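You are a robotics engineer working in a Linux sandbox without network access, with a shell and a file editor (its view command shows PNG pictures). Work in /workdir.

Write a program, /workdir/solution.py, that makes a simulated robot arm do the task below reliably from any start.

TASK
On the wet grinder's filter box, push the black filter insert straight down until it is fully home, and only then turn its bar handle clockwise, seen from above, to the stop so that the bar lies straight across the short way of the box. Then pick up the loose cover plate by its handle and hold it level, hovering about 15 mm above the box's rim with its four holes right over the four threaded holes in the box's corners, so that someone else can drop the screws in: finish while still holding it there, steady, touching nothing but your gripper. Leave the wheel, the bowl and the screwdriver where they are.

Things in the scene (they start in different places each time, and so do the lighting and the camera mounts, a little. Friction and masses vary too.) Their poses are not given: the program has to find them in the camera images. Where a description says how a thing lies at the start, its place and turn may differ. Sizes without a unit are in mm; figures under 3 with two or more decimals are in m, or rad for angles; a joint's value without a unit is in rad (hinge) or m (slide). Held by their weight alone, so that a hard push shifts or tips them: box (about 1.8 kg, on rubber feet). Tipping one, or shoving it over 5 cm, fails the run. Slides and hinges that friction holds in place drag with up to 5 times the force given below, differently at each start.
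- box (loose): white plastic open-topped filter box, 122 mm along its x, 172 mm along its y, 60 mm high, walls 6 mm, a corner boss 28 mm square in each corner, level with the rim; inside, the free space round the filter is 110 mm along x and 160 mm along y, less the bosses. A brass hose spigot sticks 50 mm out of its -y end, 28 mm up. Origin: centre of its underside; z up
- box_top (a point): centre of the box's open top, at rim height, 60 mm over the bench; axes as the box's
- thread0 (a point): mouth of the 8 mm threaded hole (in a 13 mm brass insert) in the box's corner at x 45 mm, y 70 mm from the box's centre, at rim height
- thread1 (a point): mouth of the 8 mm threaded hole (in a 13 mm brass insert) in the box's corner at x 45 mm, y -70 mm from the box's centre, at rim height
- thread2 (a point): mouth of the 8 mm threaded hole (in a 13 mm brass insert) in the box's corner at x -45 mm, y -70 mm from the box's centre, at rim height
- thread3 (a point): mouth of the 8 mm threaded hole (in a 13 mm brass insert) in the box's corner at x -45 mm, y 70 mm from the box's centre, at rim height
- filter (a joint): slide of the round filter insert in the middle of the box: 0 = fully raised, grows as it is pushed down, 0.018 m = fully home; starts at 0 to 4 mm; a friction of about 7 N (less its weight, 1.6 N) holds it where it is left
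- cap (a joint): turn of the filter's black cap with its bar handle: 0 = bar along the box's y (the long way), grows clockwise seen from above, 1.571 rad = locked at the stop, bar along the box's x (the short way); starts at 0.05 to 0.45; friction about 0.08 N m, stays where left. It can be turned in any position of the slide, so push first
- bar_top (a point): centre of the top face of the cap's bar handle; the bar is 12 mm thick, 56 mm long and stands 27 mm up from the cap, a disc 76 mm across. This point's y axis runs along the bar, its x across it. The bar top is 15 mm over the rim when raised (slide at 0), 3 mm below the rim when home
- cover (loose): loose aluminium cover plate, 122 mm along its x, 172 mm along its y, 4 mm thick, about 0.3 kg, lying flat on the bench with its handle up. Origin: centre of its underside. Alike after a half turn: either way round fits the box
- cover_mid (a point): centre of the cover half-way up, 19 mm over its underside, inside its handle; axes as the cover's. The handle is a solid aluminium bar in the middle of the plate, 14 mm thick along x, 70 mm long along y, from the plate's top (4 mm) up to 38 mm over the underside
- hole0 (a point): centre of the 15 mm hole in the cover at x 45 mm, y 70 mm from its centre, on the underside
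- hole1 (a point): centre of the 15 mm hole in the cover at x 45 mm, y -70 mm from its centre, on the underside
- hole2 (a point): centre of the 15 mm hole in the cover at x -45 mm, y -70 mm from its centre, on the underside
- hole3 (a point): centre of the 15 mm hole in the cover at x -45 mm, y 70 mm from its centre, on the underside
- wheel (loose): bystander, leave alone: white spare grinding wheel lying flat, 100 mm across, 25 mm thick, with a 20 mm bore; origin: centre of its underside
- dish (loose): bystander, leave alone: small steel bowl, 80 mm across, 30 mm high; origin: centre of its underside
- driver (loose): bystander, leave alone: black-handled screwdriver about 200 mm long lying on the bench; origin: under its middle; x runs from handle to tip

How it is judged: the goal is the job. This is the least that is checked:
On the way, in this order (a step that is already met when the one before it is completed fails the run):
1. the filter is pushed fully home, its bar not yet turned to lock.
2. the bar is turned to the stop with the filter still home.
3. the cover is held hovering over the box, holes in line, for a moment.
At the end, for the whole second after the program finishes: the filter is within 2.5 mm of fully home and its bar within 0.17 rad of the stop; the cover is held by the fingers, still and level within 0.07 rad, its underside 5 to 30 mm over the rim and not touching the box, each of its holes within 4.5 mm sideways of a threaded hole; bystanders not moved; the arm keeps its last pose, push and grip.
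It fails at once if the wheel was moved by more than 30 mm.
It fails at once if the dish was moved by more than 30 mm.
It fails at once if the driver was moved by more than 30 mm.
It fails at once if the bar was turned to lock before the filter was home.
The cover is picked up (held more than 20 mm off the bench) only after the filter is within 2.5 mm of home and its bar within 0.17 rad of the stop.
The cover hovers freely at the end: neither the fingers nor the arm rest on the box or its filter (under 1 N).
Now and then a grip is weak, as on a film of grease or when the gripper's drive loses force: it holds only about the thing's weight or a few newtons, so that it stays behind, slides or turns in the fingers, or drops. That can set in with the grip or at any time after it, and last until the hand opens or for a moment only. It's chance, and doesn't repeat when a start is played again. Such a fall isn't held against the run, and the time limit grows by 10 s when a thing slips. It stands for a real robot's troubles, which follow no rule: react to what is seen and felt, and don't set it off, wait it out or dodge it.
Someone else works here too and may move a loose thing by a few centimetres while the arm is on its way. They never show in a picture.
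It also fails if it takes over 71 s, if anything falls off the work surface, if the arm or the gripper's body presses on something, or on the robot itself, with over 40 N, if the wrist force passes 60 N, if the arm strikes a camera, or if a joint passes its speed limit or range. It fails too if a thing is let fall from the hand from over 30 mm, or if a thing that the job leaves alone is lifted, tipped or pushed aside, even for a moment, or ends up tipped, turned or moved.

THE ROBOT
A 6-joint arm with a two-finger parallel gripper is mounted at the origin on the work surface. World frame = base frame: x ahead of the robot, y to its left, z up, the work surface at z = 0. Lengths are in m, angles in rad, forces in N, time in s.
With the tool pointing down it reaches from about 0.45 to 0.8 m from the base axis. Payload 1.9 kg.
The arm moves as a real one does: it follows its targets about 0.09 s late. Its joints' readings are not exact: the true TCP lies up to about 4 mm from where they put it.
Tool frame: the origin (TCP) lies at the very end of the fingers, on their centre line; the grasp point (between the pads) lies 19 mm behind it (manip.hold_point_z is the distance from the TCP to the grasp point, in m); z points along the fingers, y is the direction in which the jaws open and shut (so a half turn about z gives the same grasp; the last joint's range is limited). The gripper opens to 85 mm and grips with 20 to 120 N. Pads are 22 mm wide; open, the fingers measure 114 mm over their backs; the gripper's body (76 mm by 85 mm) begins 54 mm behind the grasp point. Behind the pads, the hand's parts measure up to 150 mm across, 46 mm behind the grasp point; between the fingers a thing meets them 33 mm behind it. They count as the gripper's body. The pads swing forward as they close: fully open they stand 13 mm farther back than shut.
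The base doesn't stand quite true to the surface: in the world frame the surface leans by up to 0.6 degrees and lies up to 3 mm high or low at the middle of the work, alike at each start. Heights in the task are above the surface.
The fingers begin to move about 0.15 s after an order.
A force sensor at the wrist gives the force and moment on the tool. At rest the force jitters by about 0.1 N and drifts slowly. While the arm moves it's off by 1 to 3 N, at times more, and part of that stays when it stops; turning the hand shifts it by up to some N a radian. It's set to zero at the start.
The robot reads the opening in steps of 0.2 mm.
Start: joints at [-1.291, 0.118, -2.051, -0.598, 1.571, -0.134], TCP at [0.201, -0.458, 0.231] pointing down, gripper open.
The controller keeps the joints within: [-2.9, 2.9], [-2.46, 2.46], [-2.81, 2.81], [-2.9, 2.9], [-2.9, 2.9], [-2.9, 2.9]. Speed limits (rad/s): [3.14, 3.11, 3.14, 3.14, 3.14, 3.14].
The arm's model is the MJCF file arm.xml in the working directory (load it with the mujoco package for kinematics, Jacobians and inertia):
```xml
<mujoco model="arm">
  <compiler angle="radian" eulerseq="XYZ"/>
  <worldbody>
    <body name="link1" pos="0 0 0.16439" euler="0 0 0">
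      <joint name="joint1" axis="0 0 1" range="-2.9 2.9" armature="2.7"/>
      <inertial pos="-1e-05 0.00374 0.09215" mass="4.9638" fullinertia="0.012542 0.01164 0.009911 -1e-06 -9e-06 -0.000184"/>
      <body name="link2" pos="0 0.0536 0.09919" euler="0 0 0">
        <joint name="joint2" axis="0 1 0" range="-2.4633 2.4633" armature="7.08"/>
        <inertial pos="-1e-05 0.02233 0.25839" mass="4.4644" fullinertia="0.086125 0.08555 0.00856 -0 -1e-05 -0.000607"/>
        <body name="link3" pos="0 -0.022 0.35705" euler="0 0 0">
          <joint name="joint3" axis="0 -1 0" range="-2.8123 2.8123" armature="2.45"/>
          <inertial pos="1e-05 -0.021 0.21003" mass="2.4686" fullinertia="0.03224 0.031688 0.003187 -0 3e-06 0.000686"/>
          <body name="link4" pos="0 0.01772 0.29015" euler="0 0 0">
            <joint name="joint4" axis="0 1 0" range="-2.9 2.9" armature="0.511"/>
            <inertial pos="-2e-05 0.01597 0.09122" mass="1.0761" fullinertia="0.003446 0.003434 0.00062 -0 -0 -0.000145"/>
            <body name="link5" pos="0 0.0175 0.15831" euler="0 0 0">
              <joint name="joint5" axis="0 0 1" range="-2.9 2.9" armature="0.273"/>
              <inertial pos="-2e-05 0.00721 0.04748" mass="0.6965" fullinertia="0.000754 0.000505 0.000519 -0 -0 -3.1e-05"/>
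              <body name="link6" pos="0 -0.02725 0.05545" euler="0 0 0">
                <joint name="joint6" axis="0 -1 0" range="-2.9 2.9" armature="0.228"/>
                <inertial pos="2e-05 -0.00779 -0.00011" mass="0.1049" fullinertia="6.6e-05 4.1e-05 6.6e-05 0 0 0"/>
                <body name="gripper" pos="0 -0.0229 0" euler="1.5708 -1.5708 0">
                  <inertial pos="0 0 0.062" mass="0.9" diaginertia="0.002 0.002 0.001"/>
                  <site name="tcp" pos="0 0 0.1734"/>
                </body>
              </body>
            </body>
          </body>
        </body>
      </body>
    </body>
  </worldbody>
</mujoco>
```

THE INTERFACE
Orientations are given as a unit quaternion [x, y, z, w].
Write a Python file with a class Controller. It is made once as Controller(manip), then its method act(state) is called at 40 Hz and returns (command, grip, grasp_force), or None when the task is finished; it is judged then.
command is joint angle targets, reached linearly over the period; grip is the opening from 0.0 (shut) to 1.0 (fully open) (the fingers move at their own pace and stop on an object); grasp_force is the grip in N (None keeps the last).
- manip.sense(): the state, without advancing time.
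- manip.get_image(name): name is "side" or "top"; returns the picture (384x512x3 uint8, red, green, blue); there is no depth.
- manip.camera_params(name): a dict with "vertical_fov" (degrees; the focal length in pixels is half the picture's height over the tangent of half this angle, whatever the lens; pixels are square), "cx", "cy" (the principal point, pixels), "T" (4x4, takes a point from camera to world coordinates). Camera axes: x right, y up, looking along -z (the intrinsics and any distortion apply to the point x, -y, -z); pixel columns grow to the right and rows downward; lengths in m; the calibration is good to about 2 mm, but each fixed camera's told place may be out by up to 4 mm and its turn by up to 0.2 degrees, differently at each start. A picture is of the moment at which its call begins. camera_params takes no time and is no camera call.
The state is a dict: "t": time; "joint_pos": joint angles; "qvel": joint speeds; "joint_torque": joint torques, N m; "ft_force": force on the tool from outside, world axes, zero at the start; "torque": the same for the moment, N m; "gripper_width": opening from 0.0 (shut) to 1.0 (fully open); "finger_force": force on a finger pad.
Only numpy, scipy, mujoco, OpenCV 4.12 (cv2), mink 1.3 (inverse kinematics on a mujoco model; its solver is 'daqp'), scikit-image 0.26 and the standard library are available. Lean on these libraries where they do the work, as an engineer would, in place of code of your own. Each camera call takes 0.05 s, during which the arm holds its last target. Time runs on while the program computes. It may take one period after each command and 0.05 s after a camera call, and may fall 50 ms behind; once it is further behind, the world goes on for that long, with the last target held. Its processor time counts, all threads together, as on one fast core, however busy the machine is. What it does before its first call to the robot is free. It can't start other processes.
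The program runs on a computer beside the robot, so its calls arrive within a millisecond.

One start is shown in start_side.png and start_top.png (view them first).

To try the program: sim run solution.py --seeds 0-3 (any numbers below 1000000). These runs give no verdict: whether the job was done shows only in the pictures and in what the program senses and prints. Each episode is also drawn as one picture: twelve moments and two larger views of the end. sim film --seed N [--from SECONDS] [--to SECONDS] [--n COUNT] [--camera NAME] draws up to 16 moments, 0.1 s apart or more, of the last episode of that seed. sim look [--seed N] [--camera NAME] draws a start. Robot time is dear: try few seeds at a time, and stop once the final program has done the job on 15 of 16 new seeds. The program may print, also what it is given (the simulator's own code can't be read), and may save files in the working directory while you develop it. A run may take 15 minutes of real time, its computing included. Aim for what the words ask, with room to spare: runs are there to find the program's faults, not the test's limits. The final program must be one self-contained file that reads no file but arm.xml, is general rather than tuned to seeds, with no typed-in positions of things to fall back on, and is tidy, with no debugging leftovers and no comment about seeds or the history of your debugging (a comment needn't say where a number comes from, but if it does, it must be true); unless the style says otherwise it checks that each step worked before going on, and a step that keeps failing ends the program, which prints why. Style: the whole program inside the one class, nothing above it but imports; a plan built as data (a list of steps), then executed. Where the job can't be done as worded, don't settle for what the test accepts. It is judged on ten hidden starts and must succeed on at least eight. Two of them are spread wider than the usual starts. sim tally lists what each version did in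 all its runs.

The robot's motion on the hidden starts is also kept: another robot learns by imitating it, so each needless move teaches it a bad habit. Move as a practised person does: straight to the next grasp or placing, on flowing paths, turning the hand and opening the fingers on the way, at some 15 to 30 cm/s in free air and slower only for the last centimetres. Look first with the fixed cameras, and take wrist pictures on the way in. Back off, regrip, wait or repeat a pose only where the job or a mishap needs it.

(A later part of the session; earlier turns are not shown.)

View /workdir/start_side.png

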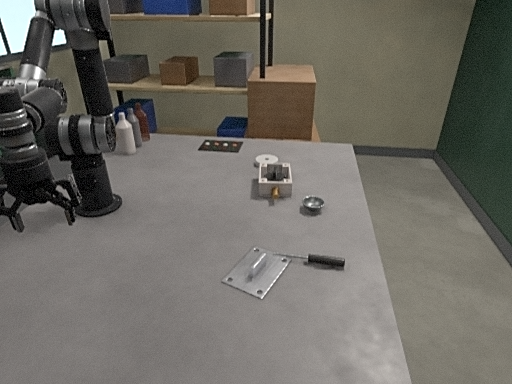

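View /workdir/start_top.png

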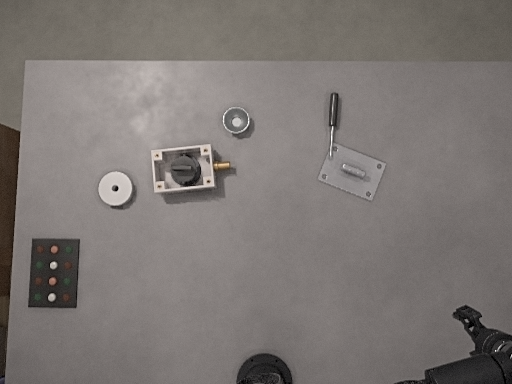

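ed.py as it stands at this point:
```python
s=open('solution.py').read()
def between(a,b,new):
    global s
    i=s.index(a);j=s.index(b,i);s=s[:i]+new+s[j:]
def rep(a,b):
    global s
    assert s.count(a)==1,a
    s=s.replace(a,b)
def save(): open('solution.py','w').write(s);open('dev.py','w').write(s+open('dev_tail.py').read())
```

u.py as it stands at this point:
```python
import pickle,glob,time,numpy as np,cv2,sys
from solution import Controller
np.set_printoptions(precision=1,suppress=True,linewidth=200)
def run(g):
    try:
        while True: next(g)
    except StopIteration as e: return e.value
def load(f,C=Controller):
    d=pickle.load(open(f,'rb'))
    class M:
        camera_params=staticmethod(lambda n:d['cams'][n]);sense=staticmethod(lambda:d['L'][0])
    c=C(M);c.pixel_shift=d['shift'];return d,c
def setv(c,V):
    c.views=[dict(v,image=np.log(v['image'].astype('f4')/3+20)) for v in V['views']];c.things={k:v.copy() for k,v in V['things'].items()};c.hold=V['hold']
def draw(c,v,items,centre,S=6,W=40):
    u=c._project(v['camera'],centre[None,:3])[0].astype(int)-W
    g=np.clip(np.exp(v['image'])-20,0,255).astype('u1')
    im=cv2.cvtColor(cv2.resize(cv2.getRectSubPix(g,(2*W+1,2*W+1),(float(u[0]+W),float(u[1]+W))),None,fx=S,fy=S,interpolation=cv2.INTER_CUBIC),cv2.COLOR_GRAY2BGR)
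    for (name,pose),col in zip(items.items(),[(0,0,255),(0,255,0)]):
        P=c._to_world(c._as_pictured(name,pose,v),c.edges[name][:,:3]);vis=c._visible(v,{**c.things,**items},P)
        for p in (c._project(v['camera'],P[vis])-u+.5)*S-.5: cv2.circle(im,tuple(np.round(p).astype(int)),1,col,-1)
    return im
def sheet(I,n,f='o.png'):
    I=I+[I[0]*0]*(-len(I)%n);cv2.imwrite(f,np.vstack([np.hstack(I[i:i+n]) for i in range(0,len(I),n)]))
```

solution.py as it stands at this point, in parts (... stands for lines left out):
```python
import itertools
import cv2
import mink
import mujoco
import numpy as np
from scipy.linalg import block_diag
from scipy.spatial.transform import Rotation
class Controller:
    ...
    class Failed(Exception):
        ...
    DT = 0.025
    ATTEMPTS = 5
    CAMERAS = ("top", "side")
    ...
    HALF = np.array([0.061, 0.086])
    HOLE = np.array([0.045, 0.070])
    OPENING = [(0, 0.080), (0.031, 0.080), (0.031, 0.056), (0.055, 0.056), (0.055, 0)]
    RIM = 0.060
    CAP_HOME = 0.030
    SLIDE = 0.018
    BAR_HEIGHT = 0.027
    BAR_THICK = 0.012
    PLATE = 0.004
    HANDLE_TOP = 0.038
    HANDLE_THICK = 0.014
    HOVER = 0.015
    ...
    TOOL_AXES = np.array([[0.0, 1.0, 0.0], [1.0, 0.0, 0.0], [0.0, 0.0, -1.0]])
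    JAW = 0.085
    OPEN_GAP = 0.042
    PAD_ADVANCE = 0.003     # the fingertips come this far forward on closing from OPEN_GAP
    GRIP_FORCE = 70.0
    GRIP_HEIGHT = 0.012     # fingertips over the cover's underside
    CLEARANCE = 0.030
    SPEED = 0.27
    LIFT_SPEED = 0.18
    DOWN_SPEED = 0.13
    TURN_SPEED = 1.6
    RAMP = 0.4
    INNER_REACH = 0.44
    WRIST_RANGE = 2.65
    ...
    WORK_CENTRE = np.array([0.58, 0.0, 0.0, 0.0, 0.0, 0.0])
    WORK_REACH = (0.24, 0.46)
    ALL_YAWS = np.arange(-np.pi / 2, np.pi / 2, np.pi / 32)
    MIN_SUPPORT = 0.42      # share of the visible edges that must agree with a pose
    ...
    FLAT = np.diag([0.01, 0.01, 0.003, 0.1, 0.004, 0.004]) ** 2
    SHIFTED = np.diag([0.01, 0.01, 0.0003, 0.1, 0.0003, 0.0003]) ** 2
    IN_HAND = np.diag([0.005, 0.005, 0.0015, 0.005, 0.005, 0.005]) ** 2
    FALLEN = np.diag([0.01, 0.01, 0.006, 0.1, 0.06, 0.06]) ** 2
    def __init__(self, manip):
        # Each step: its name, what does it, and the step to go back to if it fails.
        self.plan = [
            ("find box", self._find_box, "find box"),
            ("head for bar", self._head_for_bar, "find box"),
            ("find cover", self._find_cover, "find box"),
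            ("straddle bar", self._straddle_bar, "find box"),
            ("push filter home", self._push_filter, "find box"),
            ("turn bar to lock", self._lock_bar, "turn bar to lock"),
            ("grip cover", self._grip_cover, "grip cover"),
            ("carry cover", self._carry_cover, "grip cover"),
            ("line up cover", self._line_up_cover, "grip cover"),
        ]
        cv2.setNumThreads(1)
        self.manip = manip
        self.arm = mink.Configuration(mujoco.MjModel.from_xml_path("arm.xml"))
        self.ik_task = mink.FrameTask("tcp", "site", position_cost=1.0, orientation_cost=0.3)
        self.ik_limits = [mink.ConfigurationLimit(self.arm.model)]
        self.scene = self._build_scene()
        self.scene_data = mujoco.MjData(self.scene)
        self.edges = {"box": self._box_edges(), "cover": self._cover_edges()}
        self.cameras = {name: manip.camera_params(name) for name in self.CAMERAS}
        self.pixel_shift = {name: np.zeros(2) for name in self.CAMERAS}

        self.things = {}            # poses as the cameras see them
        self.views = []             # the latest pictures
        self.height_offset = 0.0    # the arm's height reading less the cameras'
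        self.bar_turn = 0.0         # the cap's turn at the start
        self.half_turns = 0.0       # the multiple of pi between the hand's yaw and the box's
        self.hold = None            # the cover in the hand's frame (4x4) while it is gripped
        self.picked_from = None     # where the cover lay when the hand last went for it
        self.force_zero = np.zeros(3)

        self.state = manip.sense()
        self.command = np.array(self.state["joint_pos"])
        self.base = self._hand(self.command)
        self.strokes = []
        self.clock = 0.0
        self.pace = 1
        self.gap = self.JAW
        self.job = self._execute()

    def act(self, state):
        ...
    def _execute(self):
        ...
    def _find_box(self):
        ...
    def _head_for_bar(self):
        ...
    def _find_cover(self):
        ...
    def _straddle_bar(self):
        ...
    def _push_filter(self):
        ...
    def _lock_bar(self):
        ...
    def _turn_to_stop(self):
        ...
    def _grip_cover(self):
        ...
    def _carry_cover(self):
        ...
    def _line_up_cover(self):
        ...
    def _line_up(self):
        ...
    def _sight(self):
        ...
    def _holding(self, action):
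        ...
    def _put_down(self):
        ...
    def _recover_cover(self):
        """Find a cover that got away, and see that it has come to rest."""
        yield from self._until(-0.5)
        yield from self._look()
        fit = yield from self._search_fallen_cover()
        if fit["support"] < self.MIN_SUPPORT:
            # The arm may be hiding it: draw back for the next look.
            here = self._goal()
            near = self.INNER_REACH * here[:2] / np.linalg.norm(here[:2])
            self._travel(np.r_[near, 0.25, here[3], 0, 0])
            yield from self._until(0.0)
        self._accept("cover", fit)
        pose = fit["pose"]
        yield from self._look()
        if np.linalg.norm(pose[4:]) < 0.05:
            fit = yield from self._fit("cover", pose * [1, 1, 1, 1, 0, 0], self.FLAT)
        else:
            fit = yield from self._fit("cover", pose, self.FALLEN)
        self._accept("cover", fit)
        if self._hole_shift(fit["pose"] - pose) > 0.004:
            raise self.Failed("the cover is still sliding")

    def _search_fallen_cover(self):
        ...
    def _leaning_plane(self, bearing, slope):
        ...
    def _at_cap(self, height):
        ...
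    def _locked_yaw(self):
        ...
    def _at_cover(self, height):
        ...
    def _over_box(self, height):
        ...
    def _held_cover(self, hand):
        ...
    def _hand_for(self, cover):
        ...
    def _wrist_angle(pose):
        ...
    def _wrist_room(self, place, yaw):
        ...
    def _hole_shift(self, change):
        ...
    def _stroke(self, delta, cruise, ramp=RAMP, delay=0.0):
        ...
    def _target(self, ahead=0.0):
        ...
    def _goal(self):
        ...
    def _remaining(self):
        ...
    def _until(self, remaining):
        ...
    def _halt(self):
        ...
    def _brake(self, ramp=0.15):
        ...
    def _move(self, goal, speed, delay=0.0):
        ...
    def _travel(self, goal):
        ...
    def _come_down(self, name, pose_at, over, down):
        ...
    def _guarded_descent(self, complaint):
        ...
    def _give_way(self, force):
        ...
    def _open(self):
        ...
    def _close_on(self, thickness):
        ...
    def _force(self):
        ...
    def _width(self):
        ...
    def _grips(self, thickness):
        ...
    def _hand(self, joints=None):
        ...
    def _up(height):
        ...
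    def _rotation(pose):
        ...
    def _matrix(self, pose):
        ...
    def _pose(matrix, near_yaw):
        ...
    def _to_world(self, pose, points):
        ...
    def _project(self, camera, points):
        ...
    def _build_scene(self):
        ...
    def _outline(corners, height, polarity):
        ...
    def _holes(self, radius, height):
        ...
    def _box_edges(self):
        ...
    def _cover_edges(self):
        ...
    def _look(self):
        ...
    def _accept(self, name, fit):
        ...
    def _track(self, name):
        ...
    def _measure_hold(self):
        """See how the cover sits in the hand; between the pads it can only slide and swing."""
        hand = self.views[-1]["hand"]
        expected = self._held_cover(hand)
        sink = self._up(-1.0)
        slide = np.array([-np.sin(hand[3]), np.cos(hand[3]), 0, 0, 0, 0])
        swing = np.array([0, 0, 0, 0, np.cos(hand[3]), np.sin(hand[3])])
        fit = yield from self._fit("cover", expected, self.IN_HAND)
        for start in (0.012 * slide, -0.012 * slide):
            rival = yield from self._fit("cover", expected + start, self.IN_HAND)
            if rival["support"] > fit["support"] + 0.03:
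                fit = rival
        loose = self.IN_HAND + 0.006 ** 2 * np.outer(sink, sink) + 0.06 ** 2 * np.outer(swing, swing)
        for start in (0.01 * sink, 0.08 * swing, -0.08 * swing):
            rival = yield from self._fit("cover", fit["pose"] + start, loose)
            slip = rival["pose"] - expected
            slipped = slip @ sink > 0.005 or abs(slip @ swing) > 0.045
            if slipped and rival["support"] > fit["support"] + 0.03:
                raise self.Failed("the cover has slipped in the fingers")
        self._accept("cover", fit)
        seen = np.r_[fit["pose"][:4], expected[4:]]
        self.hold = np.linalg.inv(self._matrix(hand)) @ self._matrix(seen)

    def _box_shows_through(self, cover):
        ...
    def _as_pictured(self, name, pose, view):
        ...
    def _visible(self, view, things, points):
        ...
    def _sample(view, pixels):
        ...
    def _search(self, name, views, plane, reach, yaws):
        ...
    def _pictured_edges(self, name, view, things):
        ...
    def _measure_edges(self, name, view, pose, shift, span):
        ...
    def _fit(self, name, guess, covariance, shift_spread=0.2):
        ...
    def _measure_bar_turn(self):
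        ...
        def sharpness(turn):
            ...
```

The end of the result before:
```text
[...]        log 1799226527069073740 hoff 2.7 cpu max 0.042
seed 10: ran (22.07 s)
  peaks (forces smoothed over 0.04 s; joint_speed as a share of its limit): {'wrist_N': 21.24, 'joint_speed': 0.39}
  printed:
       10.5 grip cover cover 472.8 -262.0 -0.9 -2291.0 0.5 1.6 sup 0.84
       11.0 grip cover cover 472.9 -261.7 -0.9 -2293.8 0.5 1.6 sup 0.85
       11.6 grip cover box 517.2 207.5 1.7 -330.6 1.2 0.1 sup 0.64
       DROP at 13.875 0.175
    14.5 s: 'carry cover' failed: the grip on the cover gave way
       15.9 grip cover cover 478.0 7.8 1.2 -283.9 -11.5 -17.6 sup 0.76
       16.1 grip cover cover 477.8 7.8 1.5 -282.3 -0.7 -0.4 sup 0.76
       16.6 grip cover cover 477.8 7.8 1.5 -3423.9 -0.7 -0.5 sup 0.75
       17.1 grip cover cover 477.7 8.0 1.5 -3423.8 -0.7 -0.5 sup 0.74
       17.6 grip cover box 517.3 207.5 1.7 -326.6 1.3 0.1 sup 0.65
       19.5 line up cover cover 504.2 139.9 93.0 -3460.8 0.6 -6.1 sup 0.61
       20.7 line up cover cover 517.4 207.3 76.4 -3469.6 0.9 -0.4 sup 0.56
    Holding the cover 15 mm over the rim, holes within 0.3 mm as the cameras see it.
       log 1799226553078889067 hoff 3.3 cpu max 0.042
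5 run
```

```bash
cd /workdir; python - <<'E'
from ed import *
between('        if np.linalg.norm(pose[4:]) < 0.05:','        self._accept("cover", fit)\n        if self._hole','''        bench = self.things["box"][2]
        height = min(bench, bench + self.RIM, key=lambda level: abs(level - pose[2]))
        flat = yield from self._fit("cover", np.r_[pose[:2], height, pose[3], 0, 0], self.FLAT)
        tilted = yield from self._fit("cover", pose, self.FALLEN)
        fit = tilted if tilted["support"] > flat["support"] + 0.06 else flat
''')
save()
E
mv data/r_* old/
cat > t8.py <<'E'
from u import *
class C(Controller):
    def _fit(s,*a):
        r=yield from super()._fit(*a);s.R.append(r);return r
    def _accept(s,*a):pass
for f in sys.argv[1:]:
    d,c=load(f,C)
    for V in d['V']:
        if V['tag']!='line up cover':continue
        o=[]
        for p in ([0]*6,[0,0,.012,0,0,0],[0,0,0,0,.08,0],[0,0,0,0,-.08,0]):
            setv(c,V);c.hold=c.hold@c._matrix(np.array(p,float));c.R=[]
            h=c.views[-1]['hand'];e=c._held_cover(h);sw=np.array([0,0,0,0,np.cos(h[3]),np.sin(h[3])])
            try: run(c._measure_hold());x=' '
            except c.Failed: x='*'
            b=max(c.R[3:],key=lambda r:r['support']);base=max(r['support'] for r in c.R[:3])
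            o.append('%s s%.2f g%5.2f z%5.1f t%4.0f |'%(x,base,b['support']-base,(e-b['pose'])[2]*1e3,(b['pose']-e)@sw*1e3))
        print(f[-10:-4],'%4.1f'%V['t'],*o)
E
python t8.py $(ls old/r_17992262* old/r_17992263* old/r_17992265*)
```

```text
952245 14.5 * s0.60 g 0.05 z  5.3 t   7 | * s0.50 g 0.15 z 16.4 t  10 | * s0.58 g 0.06 z  4.5 t -71 | * s0.55 g 0.09 z  5.1 t  84 |
952245 15.6   s0.60 g 0.02 z  1.7 t  16 | * s0.40 g 0.22 z 13.6 t   4 | * s0.49 g 0.03 z  8.8 t  26 | * s0.53 g 0.09 z  1.4 t  79 |
257580 13.4   s0.78 g 0.01 z -1.0 t  11 | * s0.69 g 0.10 z 11.1 t  13 | * s0.58 g 0.20 z -1.1 t -61 | * s0.57 g 0.23 z -0.9 t  93 |
257580 14.6   s0.69 g 0.02 z -0.6 t  17 |   s0.50 g 0.03 z  2.5 t   4 | * s0.53 g 0.18 z -0.0 t -62 | * s0.49 g 0.23 z -0.7 t  99 |
472661 13.2   s0.56 g 0.02 z  1.5 t -29 | * s0.49 g 0.09 z 12.6 t -14 | * s0.52 g 0.03 z  3.6 t -49 | * s0.48 g 0.10 z  0.8 t  64 |
472661 14.4   s0.59 g 0.05 z  3.7 t  15 | * s0.35 g 0.29 z 14.7 t  18 | * s0.57 g 0.06 z  3.2 t -56 | * s0.45 g 0.18 z  3.5 t  86 |
157663 12.8   s0.54 g 0.02 z -1.4 t -35 | * s0.49 g 0.07 z 10.8 t -30 |   s0.54 g 0.03 z -1.1 t-109 | * s0.52 g 0.05 z -1.4 t  50 |
157663 13.9   s0.57 g 0.02 z -1.4 t  -7 | * s0.46 g 0.16 z 10.5 t -15 | * s0.48 g 0.13 z -1.6 t -96 | * s0.53 g 0.06 z -1.4 t  65 |
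644650 17.4   s0.59 g 0.02 z  0.4 t  22 | * s0.50 g 0.11 z 12.4 t  17 | * s0.52 g 0.09 z  0.1 t -53 | * s0.51 g 0.09 z  1.4 t  87 |
644650 18.6   s0.59 g-0.00 z  0.3 t  -1 | * s0.41 g 0.20 z 12.0 t   6 | * s0.53 g 0.06 z -0.4 t -74 | * s0.52 g 0.08 z -0.1 t  82 |
526800 17.4   s0.81 g 0.01 z  0.2 t  -5 |   s0.50 g 0.04 z  3.0 t -13 | * s0.61 g 0.20 z  0.0 t -78 | * s0.59 g 0.22 z  0.5 t  74 |
526800 18.6   s0.77 g-0.01 z -0.1 t  -2 |   s0.51 g 0.05 z  2.7 t  -8 | * s0.52 g 0.22 z  0.2 t -71 | * s0.56 g 0.20 z -0.3 t  80 |
078100 17.3   s0.54 g 0.02 z  1.6 t  23 | * s0.43 g 0.13 z 12.7 t  18 | * s0.50 g 0.05 z  1.5 t -52 | * s0.43 g 0.14 z  0.9 t  75 |
078100 18.5   s0.67 g 0.03 z  0.8 t   1 | * s0.42 g 0.25 z 12.5 t   2 | * s0.49 g 0.17 z  1.1 t -66 | * s0.49 g 0.17 z  1.1 t  81 |
843709 17.3   s0.75 g 0.02 z  1.4 t  15 |   s0.50 g 0.03 z  2.6 t   5 | * s0.59 g 0.17 z  1.7 t -59 | * s0.43 g 0.33 z  1.7 t  93 |
843709 18.4   s0.75 g 0.01 z -0.4 t   3 |   s0.52 g 0.02 z  2.5 t  -4 | * s0.54 g 0.19 z  0.3 t -66 | * s0.51 g 0.24 z -0.5 t  85 |
513300 16.7   s0.57 g 0.05 z -0.4 t -31 | * s0.52 g 0.11 z 11.4 t -35 | * s0.54 g 0.08 z -0.4 t-115 | * s0.54 g 0.09 z -0.6 t  45 |
513300 17.8   s0.58 g 0.05 z -1.8 t -28 | * s0.44 g 0.16 z 10.8 t -31 | * s0.44 g 0.05 z  5.5 t -29 |   s0.54 g 0.03 z  1.0 t  52 |
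084682 19.0   s0.66 g 0.00 z  0.3 t  14 | * s0.59 g 0.08 z 12.1 t   3 | * s0.64 g 0.03 z  0.3 t -78 | * s0.62 g 0.05 z  0.2 t  82 |
084682 20.2   s0.62 g 0.03 z  0.2 t   8 | * s0.44 g 0.16 z 11.4 t -11 | * s0.45 g 0.15 z -0.2 t -92 | * s0.55 g 0.06 z  8.7 t -35 |
581520 19.9   s0.60 g 0.01 z  1.3 t  10 | * s0.45 g 0.16 z 12.9 t  15 | * s0.56 g 0.05 z  0.9 t -65 | * s0.42 g 0.18 z  1.9 t  84 |
581520 21.1   s0.66 g 0.01 z  3.9 t  22 | * s0.38 g 0.30 z 14.0 t   7 | * s0.50 g 0.17 z  1.9 t -72 | * s0.53 g 0.04 z  6.1 t  29 |
581520 22.2   s0.64 g 0.01 z  0.7 t  18 | * s0.39 g 0.26 z 12.0 t   2 | * s0.46 g 0.20 z  0.1 t -78 | * s0.49 g 0.03 z  4.3 t  47 |
073740 18.5   s0.80 g 0.01 z -1.2 t   2 | * s0.55 g 0.25 z 10.5 t   7 | * s0.71 g 0.09 z -1.6 t -73 | * s0.66 g 0.14 z -1.3 t  86 |
073740 19.7   s0.79 g 0.00 z -2.5 t  38 |   s0.48 g-0.01 z  3.6 t -53 | * s0.67 g 0.12 z -1.2 t -65 | * s0.61 g 0.18 z -0.5 t  83 |
052590 19.1   s0.65 g 0.01 z -1.3 t  13 | * s0.55 g 0.11 z 10.5 t  18 | * s0.54 g 0.12 z -1.7 t -54 | * s0.53 g 0.13 z -0.9 t  92 |
052590 20.3   s0.61 g 0.01 z -0.1 t  27 | * s0.35 g 0.28 z 11.6 t  14 | * s0.53 g 0.10 z  8.2 t  41 | * s0.46 g 0.17 z  0.0 t  99 |
067733 20.2   s0.71 g 0.03 z  3.2 t  -1 | * s0.52 g 0.20 z 14.4 t  -4 |   s0.75 g-0.01 z  9.6 t  -0 | * s0.61 g 0.11 z  2.8 t  73 |
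067733 21.4   s0.63 g-0.02 z  2.9 t -13 | * s0.39 g 0.22 z 12.5 t   1 | * s0.44 g 0.17 z  0.7 t -79 | * s0.56 g 0.05 z  1.0 t  79 |
889067 19.4   s0.61 g 0.04 z  3.1 t  -5 | * s0.45 g 0.20 z 14.3 t  -8 | * s0.51 g 0.13 z  3.7 t -72 | * s0.52 g 0.11 z  3.0 t  72 |
889067 20.5   s0.59 g-0.00 z  0.8 t   1 | * s0.38 g 0.20 z 12.9 t -15 | * s0.45 g 0.07 z  9.3 t   6 | * s0.53 g 0.06 z  1.1 t  65 |
```

```bash
cd /workdir; python - <<'E'
from ed import *
rep('''        for start in (0.01 * sink, 0.08 * swing, -0.08 * swing):
            rival = yield from self._fit("cover", fit["pose"] + start, loose)
''','''        for start in (0.011 * sink, 0.08 * swing, -0.08 * swing):
            rival = yield from self._fit("cover", expected + start, loose)
''')
rep('slip @ sink > 0.005 or abs(slip @ swing) > 0.045','slip @ sink > 0.007 or abs(slip @ swing) > 0.048')
save()
E
python t7.py $(ls old/r_17992262* old/r_17992263* old/r_17992265*) | grep "FALSE\|line"; awk 'length>100{print FILENAME":"NR": "length}' solution.py; sed -n 1,560p solution.py
```

```text
line up cover 45 caught 0 fixed 0 missed 0
line up cover near 48 [  1.4   2.8 999.  999. ]
line up cover near t07 16 caught 16 fixed 0 missed 0
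line up cover near t2 16 caught 13 fixed 0 missed 3
line up cover near tm07 16 caught 15 fixed 0 missed 1
line up cover near y15 16 caught 0 fixed 15 missed 1
line up cover near y8 16 caught 0 fixed 15 missed 1
line up cover near z12 16 caught 16 fixed 0 missed 0
line up cover near z20 16 caught 16 fixed 0 missed 0
line up cover near z7 16 caught 11 fixed 0 missed 5
line up cover t07 15 caught 12 fixed 0 missed 3
line up cover t2 15 caught 14 fixed 0 missed 1
line up cover tm07 15 caught 13 fixed 0 missed 2
line up cover y15 15 caught 0 fixed 15 missed 0
line up cover y8 15 caught 0 fixed 15 missed 0
line up cover z12 15 caught 15 fixed 0 missed 0
line up cover z20 15 caught 15 fixed 0 missed 0
line up cover z7 15 caught 10 fixed 2 missed 3
solution.py:297: 102
solution.py:471: 102
solution.py:481: 102
solution.py:649: 104
solution.py:704: 101
solution.py:716: 101
solution.py:719: 102
solution.py:802: 102
import itertools

import cv2
import mink
import mujoco
import numpy as np
from scipy.linalg import block_diag
from scipy.spatial.transform import Rotation


class Controller:
    """Push the filter home, lock it, then hold the cover over the box.

    A pose is (x, y, z, yaw, tilt about world x, tilt about world y). The hand's pose has its
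    origin at the TCP and the axes of a thing it grips: z up the fingers, y along the bar.

    The steps are generators, resumed once a period. They queue smooth strokes, which act()
    adds up and plays, so that looking and thinking go on while the arm moves.
    """

    class Failed(Exception):
        """A step did not work; the text says why."""

    DT = 0.025
    ATTEMPTS = 5
    CAMERAS = ("top", "side")

    # The things (m).
    HALF = np.array([0.061, 0.086])
    HOLE = np.array([0.045, 0.070])
    OPENING = [(0, 0.080), (0.031, 0.080), (0.031, 0.056), (0.055, 0.056), (0.055, 0)]
    RIM = 0.060
    CAP_HOME = 0.030
    SLIDE = 0.018
    BAR_HEIGHT = 0.027
    BAR_THICK = 0.012
    PLATE = 0.004
    HANDLE_TOP = 0.038
    HANDLE_THICK = 0.014
    HOVER = 0.015

    # The hand and its motion (m, rad, s, N).
    TOOL_AXES = np.array([[0.0, 1.0, 0.0], [1.0, 0.0, 0.0], [0.0, 0.0, -1.0]])
    JAW = 0.085
    OPEN_GAP = 0.042
    PAD_ADVANCE = 0.003     # the fingertips come this far forward on closing from OPEN_GAP
    GRIP_FORCE = 70.0
    GRIP_HEIGHT = 0.012     # fingertips over the cover's underside
    CLEARANCE = 0.030
    SPEED = 0.27
    LIFT_SPEED = 0.18
    DOWN_SPEED = 0.13
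    TURN_SPEED = 1.6
    RAMP = 0.4
    INNER_REACH = 0.44
    WRIST_RANGE = 2.65

    # Vision.
    WORK_CENTRE = np.array([0.58, 0.0, 0.0, 0.0, 0.0, 0.0])
    WORK_REACH = (0.24, 0.46)
    ALL_YAWS = np.arange(-np.pi / 2, np.pi / 2, np.pi / 32)
    MIN_SUPPORT = 0.42      # share of the visible edges that must agree with a pose
    # How far a fit may stray from its first guess: covariances of the pose.
    FLAT = np.diag([0.01, 0.01, 0.003, 0.1, 0.004, 0.004]) ** 2
    SHIFTED = np.diag([0.01, 0.01, 0.0003, 0.1, 0.0003, 0.0003]) ** 2
    IN_HAND = np.diag([0.005, 0.005, 0.0015, 0.005, 0.005, 0.005]) ** 2
    FALLEN = np.diag([0.01, 0.01, 0.006, 0.1, 0.06, 0.06]) ** 2

    def __init__(self, manip):
        # Each step: its name, what does it, and the step to go back to if it fails.
        self.plan = [
            ("find box", self._find_box, "find box"),
            ("head for bar", self._head_for_bar, "find box"),
            ("find cover", self._find_cover, "find box"),
            ("straddle bar", self._straddle_bar, "find box"),
            ("push filter home", self._push_filter, "find box"),
            ("turn bar to lock", self._lock_bar, "turn bar to lock"),
            ("grip cover", self._grip_cover, "grip cover"),
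            ("carry cover", self._carry_cover, "grip cover"),
            ("line up cover", self._line_up_cover, "grip cover"),
        ]
        cv2.setNumThreads(1)
        self.manip = manip
        self.arm = mink.Configuration(mujoco.MjModel.from_xml_path("arm.xml"))
        self.ik_task = mink.FrameTask("tcp", "site", position_cost=1.0, orientation_cost=0.3)
        self.ik_limits = [mink.ConfigurationLimit(self.arm.model)]
        self.scene = self._build_scene()
        self.scene_data = mujoco.MjData(self.scene)
        self.edges = {"box": self._box_edges(), "cover": self._cover_edges()}
        self.cameras = {name: manip.camera_params(name) for name in self.CAMERAS}
        self.pixel_shift = {name: np.zeros(2) for name in self.CAMERAS}

        self.things = {}            # poses as the cameras see them
        self.views = []             # the latest pictures
        self.height_offset = 0.0    # the arm's height reading less the cameras'
        self.bar_turn = 0.0         # the cap's turn at the start
        self.half_turns = 0.0       # the multiple of pi between the hand's yaw and the box's
        self.hold = None            # the cover in the hand's frame (4x4) while it is gripped
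        self.picked_from = None     # where the cover lay when the hand last went for it
        self.force_zero = np.zeros(3)

        self.state = manip.sense()
        self.command = np.array(self.state["joint_pos"])
        self.base = self._hand(self.command)
        self.strokes = []
        self.clock = 0.0
        self.pace = 1
        self.gap = self.JAW
        self.job = self._execute()

    def act(self, state):
        self.state = state
        if next(self.job, "finished") == "finished":
            return None
        self.clock += self.pace * self.DT
        self.pace = 1
        tool = self._matrix(self._target())
        tool[:3, :3] = tool[:3, :3] @ self.TOOL_AXES
        self.ik_task.set_target(mink.SE3.from_matrix(tool))
        self.arm.update(self.command)
        for _ in range(3):
            velocity = mink.solve_ik(self.arm, [self.ik_task], self.DT, "daqp", damping=1e-6,
                                     limits=self.ik_limits)
            self.arm.integrate_inplace(velocity, self.DT)
        self.command = self.arm.q
        return self.command, self.gap / self.JAW, self.GRIP_FORCE

    def _execute(self):
        names = [name for name, _, _ in self.plan]
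        failures = dict.fromkeys(names, 0)
        index = 0
        while index < len(self.plan):
            name, step, fallback = self.plan[index]
            try:
                yield from step()
                index += 1
            except self.Failed as reason:
                self._brake()
                failures[name] += 1
                print(f"{self.state['t']:.1f} s: '{name}' failed: {reason}")
                if failures[name] == self.ATTEMPTS:
                    print(f"Giving up: '{name}' failed {self.ATTEMPTS} times.")
                    yield from self._until(0.0)
                    return
                index = names.index(fallback)

    # ------------------------------------------------------------------ steps

    def _find_box(self):
        """Find the box anywhere on the bench; the first time, make the cameras agree on it."""
        first = "box" not in self.things
        yield from self._look()
        guess = yield from self._search("box", self.views[:1] if first else self.views,
                                        self.WORK_CENTRE, self.WORK_REACH, self.ALL_YAWS)
        fit = yield from self._fit("box", guess, self.FLAT, 1.3 if first else 0.2)
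        self._accept("box", fit)
        if first:
            self.pixel_shift = dict(zip(self.CAMERAS, fit["shifts"]))
            self.bar_turn = self._measure_bar_turn()

    def _head_for_bar(self):
        """Set off with the hand turned the way that leaves the wrist most room."""
        box = self.things["box"]
        self.half_turns = max(np.pi * np.arange(-2, 3), key=lambda k: min(
            self._wrist_room(box, box[3] + k - turn) for turn in (self.bar_turn, np.pi / 2)))
        self.gap = self.OPEN_GAP
        self._travel(self._at_cap(self.BAR_HEIGHT + self.CLEARANCE))
        yield

    def _find_cover(self):
        """Find the cover in the pictures already taken, while the arm is on its way."""
        if "cover" not in self.things:
            guess = yield from self._search("cover", self.views[:1], self.WORK_CENTRE,
                                            self.WORK_REACH, self.ALL_YAWS)
            self._accept("cover", (yield from self._fit("cover", guess, self.FLAT, 0.4)))

    def _straddle_bar(self):
        """Bring the open fingers down on either side of the bar, to just over the cap."""
        yield from self._come_down("box", self._at_cap, self.BAR_HEIGHT + self.CLEARANCE, 0.009)
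        yield from self._guarded_descent("the fingers met something above the cap")

    def _push_filter(self):
        """Press on the cap with the fingertips until it stands firm against more than its drag."""
        home = self.things["box"][2] + self.CAP_HOME - self.PAD_ADVANCE
        centred = self._goal()
        touched, drag = None, []
        while True:
            height, force = self._hand()[2], self._force()
            if touched is None and force[2] > 4.0:
                touched = height
            pushed = 0.0 if touched is None else touched - height
            if 0.002 < pushed < 0.009:
                drag.append(force[2])
            firm = min(np.median(drag) + 10.0, 43.0) if len(drag) > 5 else 41.0
            if force[2] > firm or np.linalg.norm(force) > 50.0 or height < home - 0.012:
                break
            speed = min(np.interp(pushed, [0.006, 0.011], [0.024, 0.007]),
                        np.interp(height - home, [0.002, 0.010], [0.007, 0.024]),
                        np.interp(force[2], [15.0, 38.0], [0.024, 0.005]))
            self.base[2] -= speed * self.DT
            if touched is not None:
                self._give_way(force * [1, 1, 0])
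            yield
        self._halt()
        self._stroke(self._up(height + self.PAD_ADVANCE + 0.002 - self._goal()[2]), 0.1, 0.1)
        self._stroke(np.r_[(centred - self._goal())[:2], np.zeros(4)], 0.12, 0.12, delay=0.1)
        yield from self._until(0.17)
        if force[2] <= firm or height > home + 0.011:
            raise self.Failed(f"ended {1e3 * (height - home):.0f} mm over home at {force[2]:.0f} N")
        self.height_offset = height - home

    def _lock_bar(self):
        """Grip the bar, turn it to the stop, let go and see that it lies across the box."""
        yield from self._close_on(self.BAR_THICK)
        held = yield from self._turn_to_stop()
        turned_to = self._hand()[3]
        self._halt()
        self.base[3] = turned_to
        self.gap = self.OPEN_GAP
        yield from self._look()
        yield from self._track("box")
        yield from self._open()
        if not held:
            raise self.Failed("the bar slipped in the fingers")
        if abs(turned_to - self._locked_yaw()) > 0.08:
            raise self.Failed(f"the bar is {turned_to - self._locked_yaw():.2f} rad from the stop")

    def _turn_to_stop(self):
        """Turn clockwise, bearing lightly on the filter; returns whether the grip held."""
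        start, locked = self._hand()[3], self._locked_yaw()
        turn = min(locked + 0.04 - self._goal()[3], 0.0)
        self._stroke([0, 0, 0, turn, 0, 0], -turn / 1.1)
        drag = []
        while self._grips(self.BAR_THICK):
            yaw, torque = self._hand()[3], self.state["torque"][2]
            if yaw > locked + 0.12:
                firm = 1.2
                if yaw < start - 0.05:
                    drag.append(torque)
            else:
                firm = np.median(drag[-20:]) + 0.13 if drag else 0.55
            if torque > firm or yaw < locked - 0.06:
                return True
            if self._remaining() < 0.15:
                self.base[3] -= 0.16 * self.DT
            self._give_way(self._force() - [0.0, 0.0, 8.0])
            yield
        return False

    def _grip_cover(self):
        """Go over the cover, come down on its handle and close."""
        yield from self._open()
        if self.picked_from is not None:
            yield from self._recover_cover()
        box, cover = self.things["box"], self.things["cover"]
        turns = np.pi * np.arange(-3, 4)
        pick, place = min(
            ((pick, place) for pick in cover[3] + turns for place in box[3] + turns
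             if min(self._wrist_room(cover, pick), self._wrist_room(box, place)) > 0),
            key=lambda yaws: abs(yaws[0] - self._goal()[3]) + abs(yaws[1] - yaws[0]))
        cover[3], self.half_turns = pick, place - box[3]
        self.picked_from = cover

        way = self._at_cover(self.GRIP_HEIGHT) - self._goal()
        if np.linalg.norm(way[:2]) < 0.008 and np.linalg.norm(way[3:]) < 0.15:
            self._move(self._at_cover(self.GRIP_HEIGHT), self.DOWN_SPEED)
        else:
            over = self.HANDLE_TOP + self.CLEARANCE
            self._travel(self._at_cover(over))
            yield from self._come_down("cover", self._at_cover, over, self.GRIP_HEIGHT)
        yield from self._guarded_descent("the fingers met something above the plate")
        self.gap = 0.0
        yield from self._track("box")
        yield from self._close_on(self.HANDLE_THICK)
        self.picked_from = self.things["cover"]
        self.hold = self._matrix(self._up(-self.GRIP_HEIGHT - self.height_offset))

    def _carry_cover(self):
        """Lift the cover and bring it most of the way to its place over the box."""
        on_box = np.linalg.norm((self.picked_from - self.things["box"])[:2]) < 0.03
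        self._travel(self._over_box(self.HOVER if on_box else self.CLEARANCE))
        yield from self._holding(self._until(0.5))

    def _line_up_cover(self):
        yield from self._holding(self._line_up())

    def _line_up(self):
        """Steer the cover, as the cameras see it, to its place over the box, as they see that."""
        self._move(self._over_box(self.HOVER), 0.05, max(self._remaining() - 0.3, 0.0))
        yield from self._sight()
        self._move(self._over_box(self.HOVER), 0.08)
        for tolerance in (0.0018, 0.0022, 0.0026, 0.003):
            yield from self._until(-0.15)
            yield from self._sight()
            error = self._over_box(self.HOVER) - self._hand()
            if self._hole_shift(error) < tolerance and abs(error[2]) < 0.003:
                print(f"Holding the cover {1e3 * (self.HOVER - error[2]):.0f} mm over the rim, holes "
                      f"within {1e3 * self._hole_shift(error):.1f} mm as the cameras see it.")
                return
            self._move(self._goal() + error, 0.08)
        raise self.Failed("the cover doesn't settle over the holes")

    def _sight(self):
        yield from self._look()
        yield from self._measure_hold()
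        yield from self._track("box")

    # ------------------------------------------------------------------ mishaps with the cover

    def _holding(self, action):
        """Run an action with the cover in hand; if anything goes wrong, put the cover down."""
        try:
            for _ in action:
                if not self._grips(self.HANDLE_THICK):
                    raise self.Failed("the grip on the cover gave way")
                if np.linalg.norm(self._force()) > 25.0:
                    raise self.Failed("the cover ran into something")
                yield
        except self.Failed:
            self._brake()
            yield from self._put_down()
            self.things["cover"] = self._held_cover(self._hand())
            self.hold = None
            raise

    def _put_down(self):
        """Rest the cover where it came from or on the box, whichever is nearer, unless it falls."""
        rest = min(self._over_box(0.0), self._hand_for(self.picked_from),
                   key=lambda pose: np.linalg.norm((pose - self._goal())[:2]))
        delay = 0.0
        if np.linalg.norm((rest - self._goal())[:2]) > 0.004:
            delay = self._move(np.r_[rest[:2], self._goal()[2], rest[3:]], self.SPEED) + 0.15
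        if self._goal()[2] > rest[2] + self.CLEARANCE + 0.01:
            delay = self._move(rest + self._up(self.CLEARANCE), self.DOWN_SPEED, delay) + 0.15
        self._move(rest, 0.02, delay)   # it may hang low in the fingers and touch early
        while (self._remaining() > 0 and self._width() > self.HANDLE_THICK / 2
               and self._force()[2] < 4.0 and np.linalg.norm(self._force()) < 20.0):
            yield
        self._brake(0.15 if self._force()[2] < 4.0 else self.DT)
        yield from self._until(0.0)

    def _recover_cover(self):
        """Find a cover that got away, and see that it has come to rest."""
        yield from self._until(-0.5)
        yield from self._look()
        fit = yield from self._search_fallen_cover()
        if fit["support"] < self.MIN_SUPPORT:
            # The arm may be hiding it: draw back for the next look.
            here = self._goal()
            near = self.INNER_REACH * here[:2] / np.linalg.norm(here[:2])
            self._travel(np.r_[near, 0.25, here[3], 0, 0])
            yield from self._until(0.0)
        self._accept("cover", fit)
        pose = fit["pose"]
        yield from self._look()
        bench = self.things["box"][2]
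        height = min(bench, bench + self.RIM, key=lambda level: abs(level - pose[2]))
        flat = yield from self._fit("cover", np.r_[pose[:2], height, pose[3], 0, 0], self.FLAT)
        tilted = yield from self._fit("cover", pose, self.FALLEN)
        fit = tilted if tilted["support"] > flat["support"] + 0.06 else flat
        self._accept("cover", fit)
        if self._hole_shift(fit["pose"] - pose) > 0.004:
            raise self.Failed("the cover is still sliding")

    def _search_fallen_cover(self):
        """The best fit of the cover on the bench or on the box, or else leaning against the rim."""
        box, last = self.things["box"], self.things["cover"]
        bearing = np.arctan2(last[1] - box[1], last[0] - box[0])
        flat = [np.r_[last[:2], box[2] + height, 0, 0, 0] for height in (0.0, self.RIM)]
        leaning = [self._leaning_plane(bearing + turn, slope)
                   for turn in (-0.8, -0.4, 0.0, 0.4, 0.8) for slope in (0.25, 0.45, 0.65)]
        best = {"support": 0.0}
        for planes, reach in ((flat, (0.2, 0.2)), (leaning, (0.09, 0.09))):
            for plane in planes:
                pose = yield from self._search("cover", self.views, plane, reach, self.ALL_YAWS)
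                for _ in range(3):
                    fit = yield from self._fit("cover", pose, self.FALLEN)
                    pose = fit["pose"]
                lowest = self._to_world(pose, self.edges["cover"][:, :3] * [1, 1, 0])[:, 2].min()
                rests = np.abs(lowest - box[2] - [0.0, self.RIM]).min() < 0.009
                if rests and fit["support"] > best["support"] and not self._box_shows_through(pose):
                    best = fit
            if best["support"] > 0.5:
                break
        return best

    def _leaning_plane(self, bearing, slope):
        """The plane that touches the box's rim and slopes down along the bearing."""
        box = self.things["box"]
        out = np.array([np.cos(bearing), np.sin(bearing)])
        rim = self.HALF @ np.abs([np.cos(bearing - box[3]), np.sin(bearing - box[3])])
        return np.r_[box[:2] + (rim + 0.04) * out, box[2] + self.RIM - 0.04 * np.tan(slope),
                     0.0, -slope * out[1], slope * out[0]]

    # ------------------------------------------------------------------ where the hand goes

    def _at_cap(self, height):
        box = self.things["box"]
        place = box[:3] + [0, 0, self.CAP_HOME + self.SLIDE + height]
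        return np.r_[place, box[3] - self.bar_turn + self.half_turns, 0, 0]

    def _locked_yaw(self):
        return self.things["box"][3] - np.pi / 2 + self.half_turns

    def _at_cover(self, height):
        cover = self.things["cover"]
        return np.r_[self._to_world(cover, [0, 0, height + self.height_offset]), cover[3:]]

    def _over_box(self, height):
        box = self.things["box"]
        return self._hand_for(box + [0, 0, self.RIM + height, self.half_turns, 0, 0])

    def _held_cover(self, hand):
        return self._pose(self._matrix(hand) @ self.hold, hand[3])

    def _hand_for(self, cover):
        """The hand's pose that puts the held cover at the given pose."""
        return self._pose(self._matrix(cover) @ np.linalg.inv(self.hold), cover[3])

    @staticmethod
    def _wrist_angle(pose):
        """The last joint's angle at a hand pose; the TCP lies 67 mm left of the arm's plane."""
        heading = np.arctan2(pose[1], pose[0]) - np.arcsin(0.067 / np.hypot(*pose[:2]))
        return heading - pose[3] - np.pi / 2

    def _wrist_room(self, place, yaw):
        return self.WRIST_RANGE - abs(self._wrist_angle(np.r_[place[:3], yaw]))

    def _hole_shift(self, change):
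        """The most that a change of pose moves a corner hole sideways."""
        return np.linalg.norm(change[:2]) + abs(change[3]) * np.linalg.norm(self.HOLE)

    # ------------------------------------------------------------------ motion

    def _stroke(self, delta, cruise, ramp=RAMP, delay=0.0):
        """Queue a move that lasts cruise + ramp; returns the delay at which the next blends in."""
        cruise = max(cruise, ramp)
        self.strokes.append((np.array(delta, float), self.clock + delay, cruise, ramp))
        return delay + cruise

    def _target(self, ahead=0.0):
        pose = self.base.copy()
        for delta, start, cruise, ramp in self.strokes:
            u = np.maximum((self.clock + ahead - start - np.array([0.0, cruise])) / ramp, 0.0)
            area = np.where(u < 1, u ** 3 - u ** 4 / 2, u - 0.5)
            pose += delta * ramp * (area[0] - area[1]) / cruise
        return pose

    def _goal(self):
        return self.base + sum(stroke[0] for stroke in self.strokes)

    def _remaining(self):
        return max((sum(stroke[1:]) - self.clock for stroke in self.strokes), default=-np.inf)

    def _until(self, remaining):
        while self._remaining() > remaining:
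            yield

    def _halt(self):
        self.base, self.strokes = self._target(), []

    def _brake(self, ramp=0.15):
        """Drop the queued strokes and slow smoothly to rest."""
        velocity = (self._target(self.DT) - self._target()) / self.DT
        self._halt()
        self._stroke(velocity * ramp, ramp, ramp, delay=-ramp)
        self.base -= velocity * ramp / 2

    def _move(self, goal, speed, delay=0.0):
        delta = goal - self._goal()
        turn = max(abs(self._wrist_angle(goal) - self._wrist_angle(self._goal())), *np.abs(delta[4:]))
        cruise = max(np.linalg.norm(delta[:3]) / speed, turn / self.TURN_SPEED)
        return self._stroke(delta, cruise, np.clip(1.5 * cruise, 0.25, self.RAMP), delay)

    def _travel(self, goal):
        """Rise clear of the box if need be and flow on to the goal, keeping off the arm's base."""
        start = self._goal()
        rise_to = max(self.things["box"][2] + self.RIM + self.CLEARANCE, goal[2])
        delay = 0.0
        if rise_to > start[2] + 0.005:
            delay = self._stroke(self._up(rise_to - start[2]), (rise_to - start[2]) / self.LIFT_SPEED)
        duration = self._move(goal, self.SPEED, delay) - delay + self.RAMP
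        middle = (start + goal)[:2] / 2
        radius = np.linalg.norm(middle)
        if radius < self.INNER_REACH and duration > 4 * self.RAMP:
            bulge = np.r_[middle * (self.INNER_REACH / radius - 1), np.zeros(4)]
            self._stroke(bulge, duration / 4, duration / 4, delay)
            self._stroke(-bulge, duration / 4, duration / 4, delay + duration / 2)

    def _come_down(self, name, pose_at, over, down):
        """Look twice at a thing on the way to a height over it, and flow on into the descent."""
        if self._remaining() > 0.85:
            yield from self._until(0.85)
            yield from self._look()
            yield from self._track(name)
            if self._hole_shift(pose_at(over) - self._goal()) > 0.003:
                self._move(pose_at(over), 0.15)
        yield from self._until(0.4)
        self._move(pose_at(down), self.DOWN_SPEED, max(self._remaining() - 0.25, 0.0))
        yield from self._look()
        yield from self._track(name)
        if self._hole_shift(pose_at(down) - self._goal()) > 0.006:
            self._brake()
            self._move(pose_at(over), 0.15)
            yield from self._until(0.2)
        self._move(pose_at(down), self.DOWN_SPEED)

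    def _guarded_descent(self, complaint):
        self.force_zero = np.array(self.state["ft_force"])
        while self._remaining() > 0.17:
            if self._force()[2] > 9.0:
                self.base, self.strokes = self._hand(), []
                self._stroke(self._up(0.015), 0.15, 0.15)
                yield from self._until(0.0)
                raise self.Failed(complaint)
            yield

    def _give_way(self, force):
        """Let the hand drift with a force, ignoring the size of the sensor's error."""
        size = np.linalg.norm(force)
        if size > 2.0:
            self.base[:3] += force / size * min(0.0005 * (size - 2.0), 0.01) * self.DT

    def _open(self):
        self.gap = self.OPEN_GAP
        for _ in range(40):
            if self._width() > self.OPEN_GAP - 0.012:
                return
            yield
        raise self.Failed("the fingers don't open")

    def _close_on(self, thickness):
        self.gap = 0.0
        firm = 0
        for _ in range(45):
            firm = firm + 1 if self._grips(thickness) else 0
            if firm == 4:
                return
            yield
        width = self._width()
        yield from self._open()
        raise self.Failed(f"no firm grip; the fingers closed to {1e3 * width:.0f} mm")

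    # ------------------------------------------------------------------ senses and geometry

    def _force(self):
        return self.state["ft_force"] - self.force_zero

    def _width(self):
        return self.state["gripper_width"] * self.JAW

    def _grips(self, thickness):
        return (abs(self._width() - thickness + 0.001) < 0.0025
                and self.state["finger_force"] > 0.4 * self.GRIP_FORCE)

    def _hand(self, joints=None):
        joints = self.state["joint_pos"] if joints is None else joints
        self.arm.update(np.array(joints))
        tool = self.arm.get_transform_frame_to_world("tcp", "site").as_matrix()
        tool[:3, :3] = tool[:3, :3] @ self.TOOL_AXES
```

```bash
cd /workdir; python - <<'E'
import cv2,numpy as np
a=cv2.imread('start_top.png')[85:205,290:410];b=cv2.imread('start_side.png')[205:325,225:345]
cv2.imwrite('o.png',cv2.resize(np.hstack([a,b]),None,fx=7,fy=7,interpolation=cv2.INTER_CUBIC))
E
sim tally
```

View /workdir/o.png

```text
version 1, probe.py: 12 runs, on seeds 0-11; peak wrist force 0 N, highest fall 0 mm, largest shift of a thing to be left alone 0 mm
version 2, exp.py: 3 runs, on seeds 0-2; peak wrist force 51 N, highest fall 0 mm, largest shift of a thing to be left alone 0 mm
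version 3, dev.py: 4 runs, on seeds 0-3; peak wrist force 52 N, highest fall 4 mm, largest shift of a thing to be left alone 0 mm
version 4, dev.py: 4 runs, on seeds 2-5; peak wrist force 27 N, highest fall 0 mm, largest shift of a thing to be left alone 0 mm
version 5, chk.py: 4 runs, on seeds 3-6; peak wrist force 28 N, highest fall 0 mm, largest shift of a thing to be left alone 0 mm
version 6, drop.py: 2 runs, on seeds 4-5; peak wrist force 26 N, highest fall 21 mm, largest shift of a thing to be left alone 0 mm
version 7, drop.py: 6 runs, on seeds 3-8; peak wrist force 62 N, highest fall 35 mm, largest shift of a thing to be left alone 0 mm
version 8, drop.py: 5 runs, on seeds 6-10; peak wrist force 28 N, highest fall 22 mm, largest shift of a thing to be left alone 31 mm
The program as it stands hasn't run.
```

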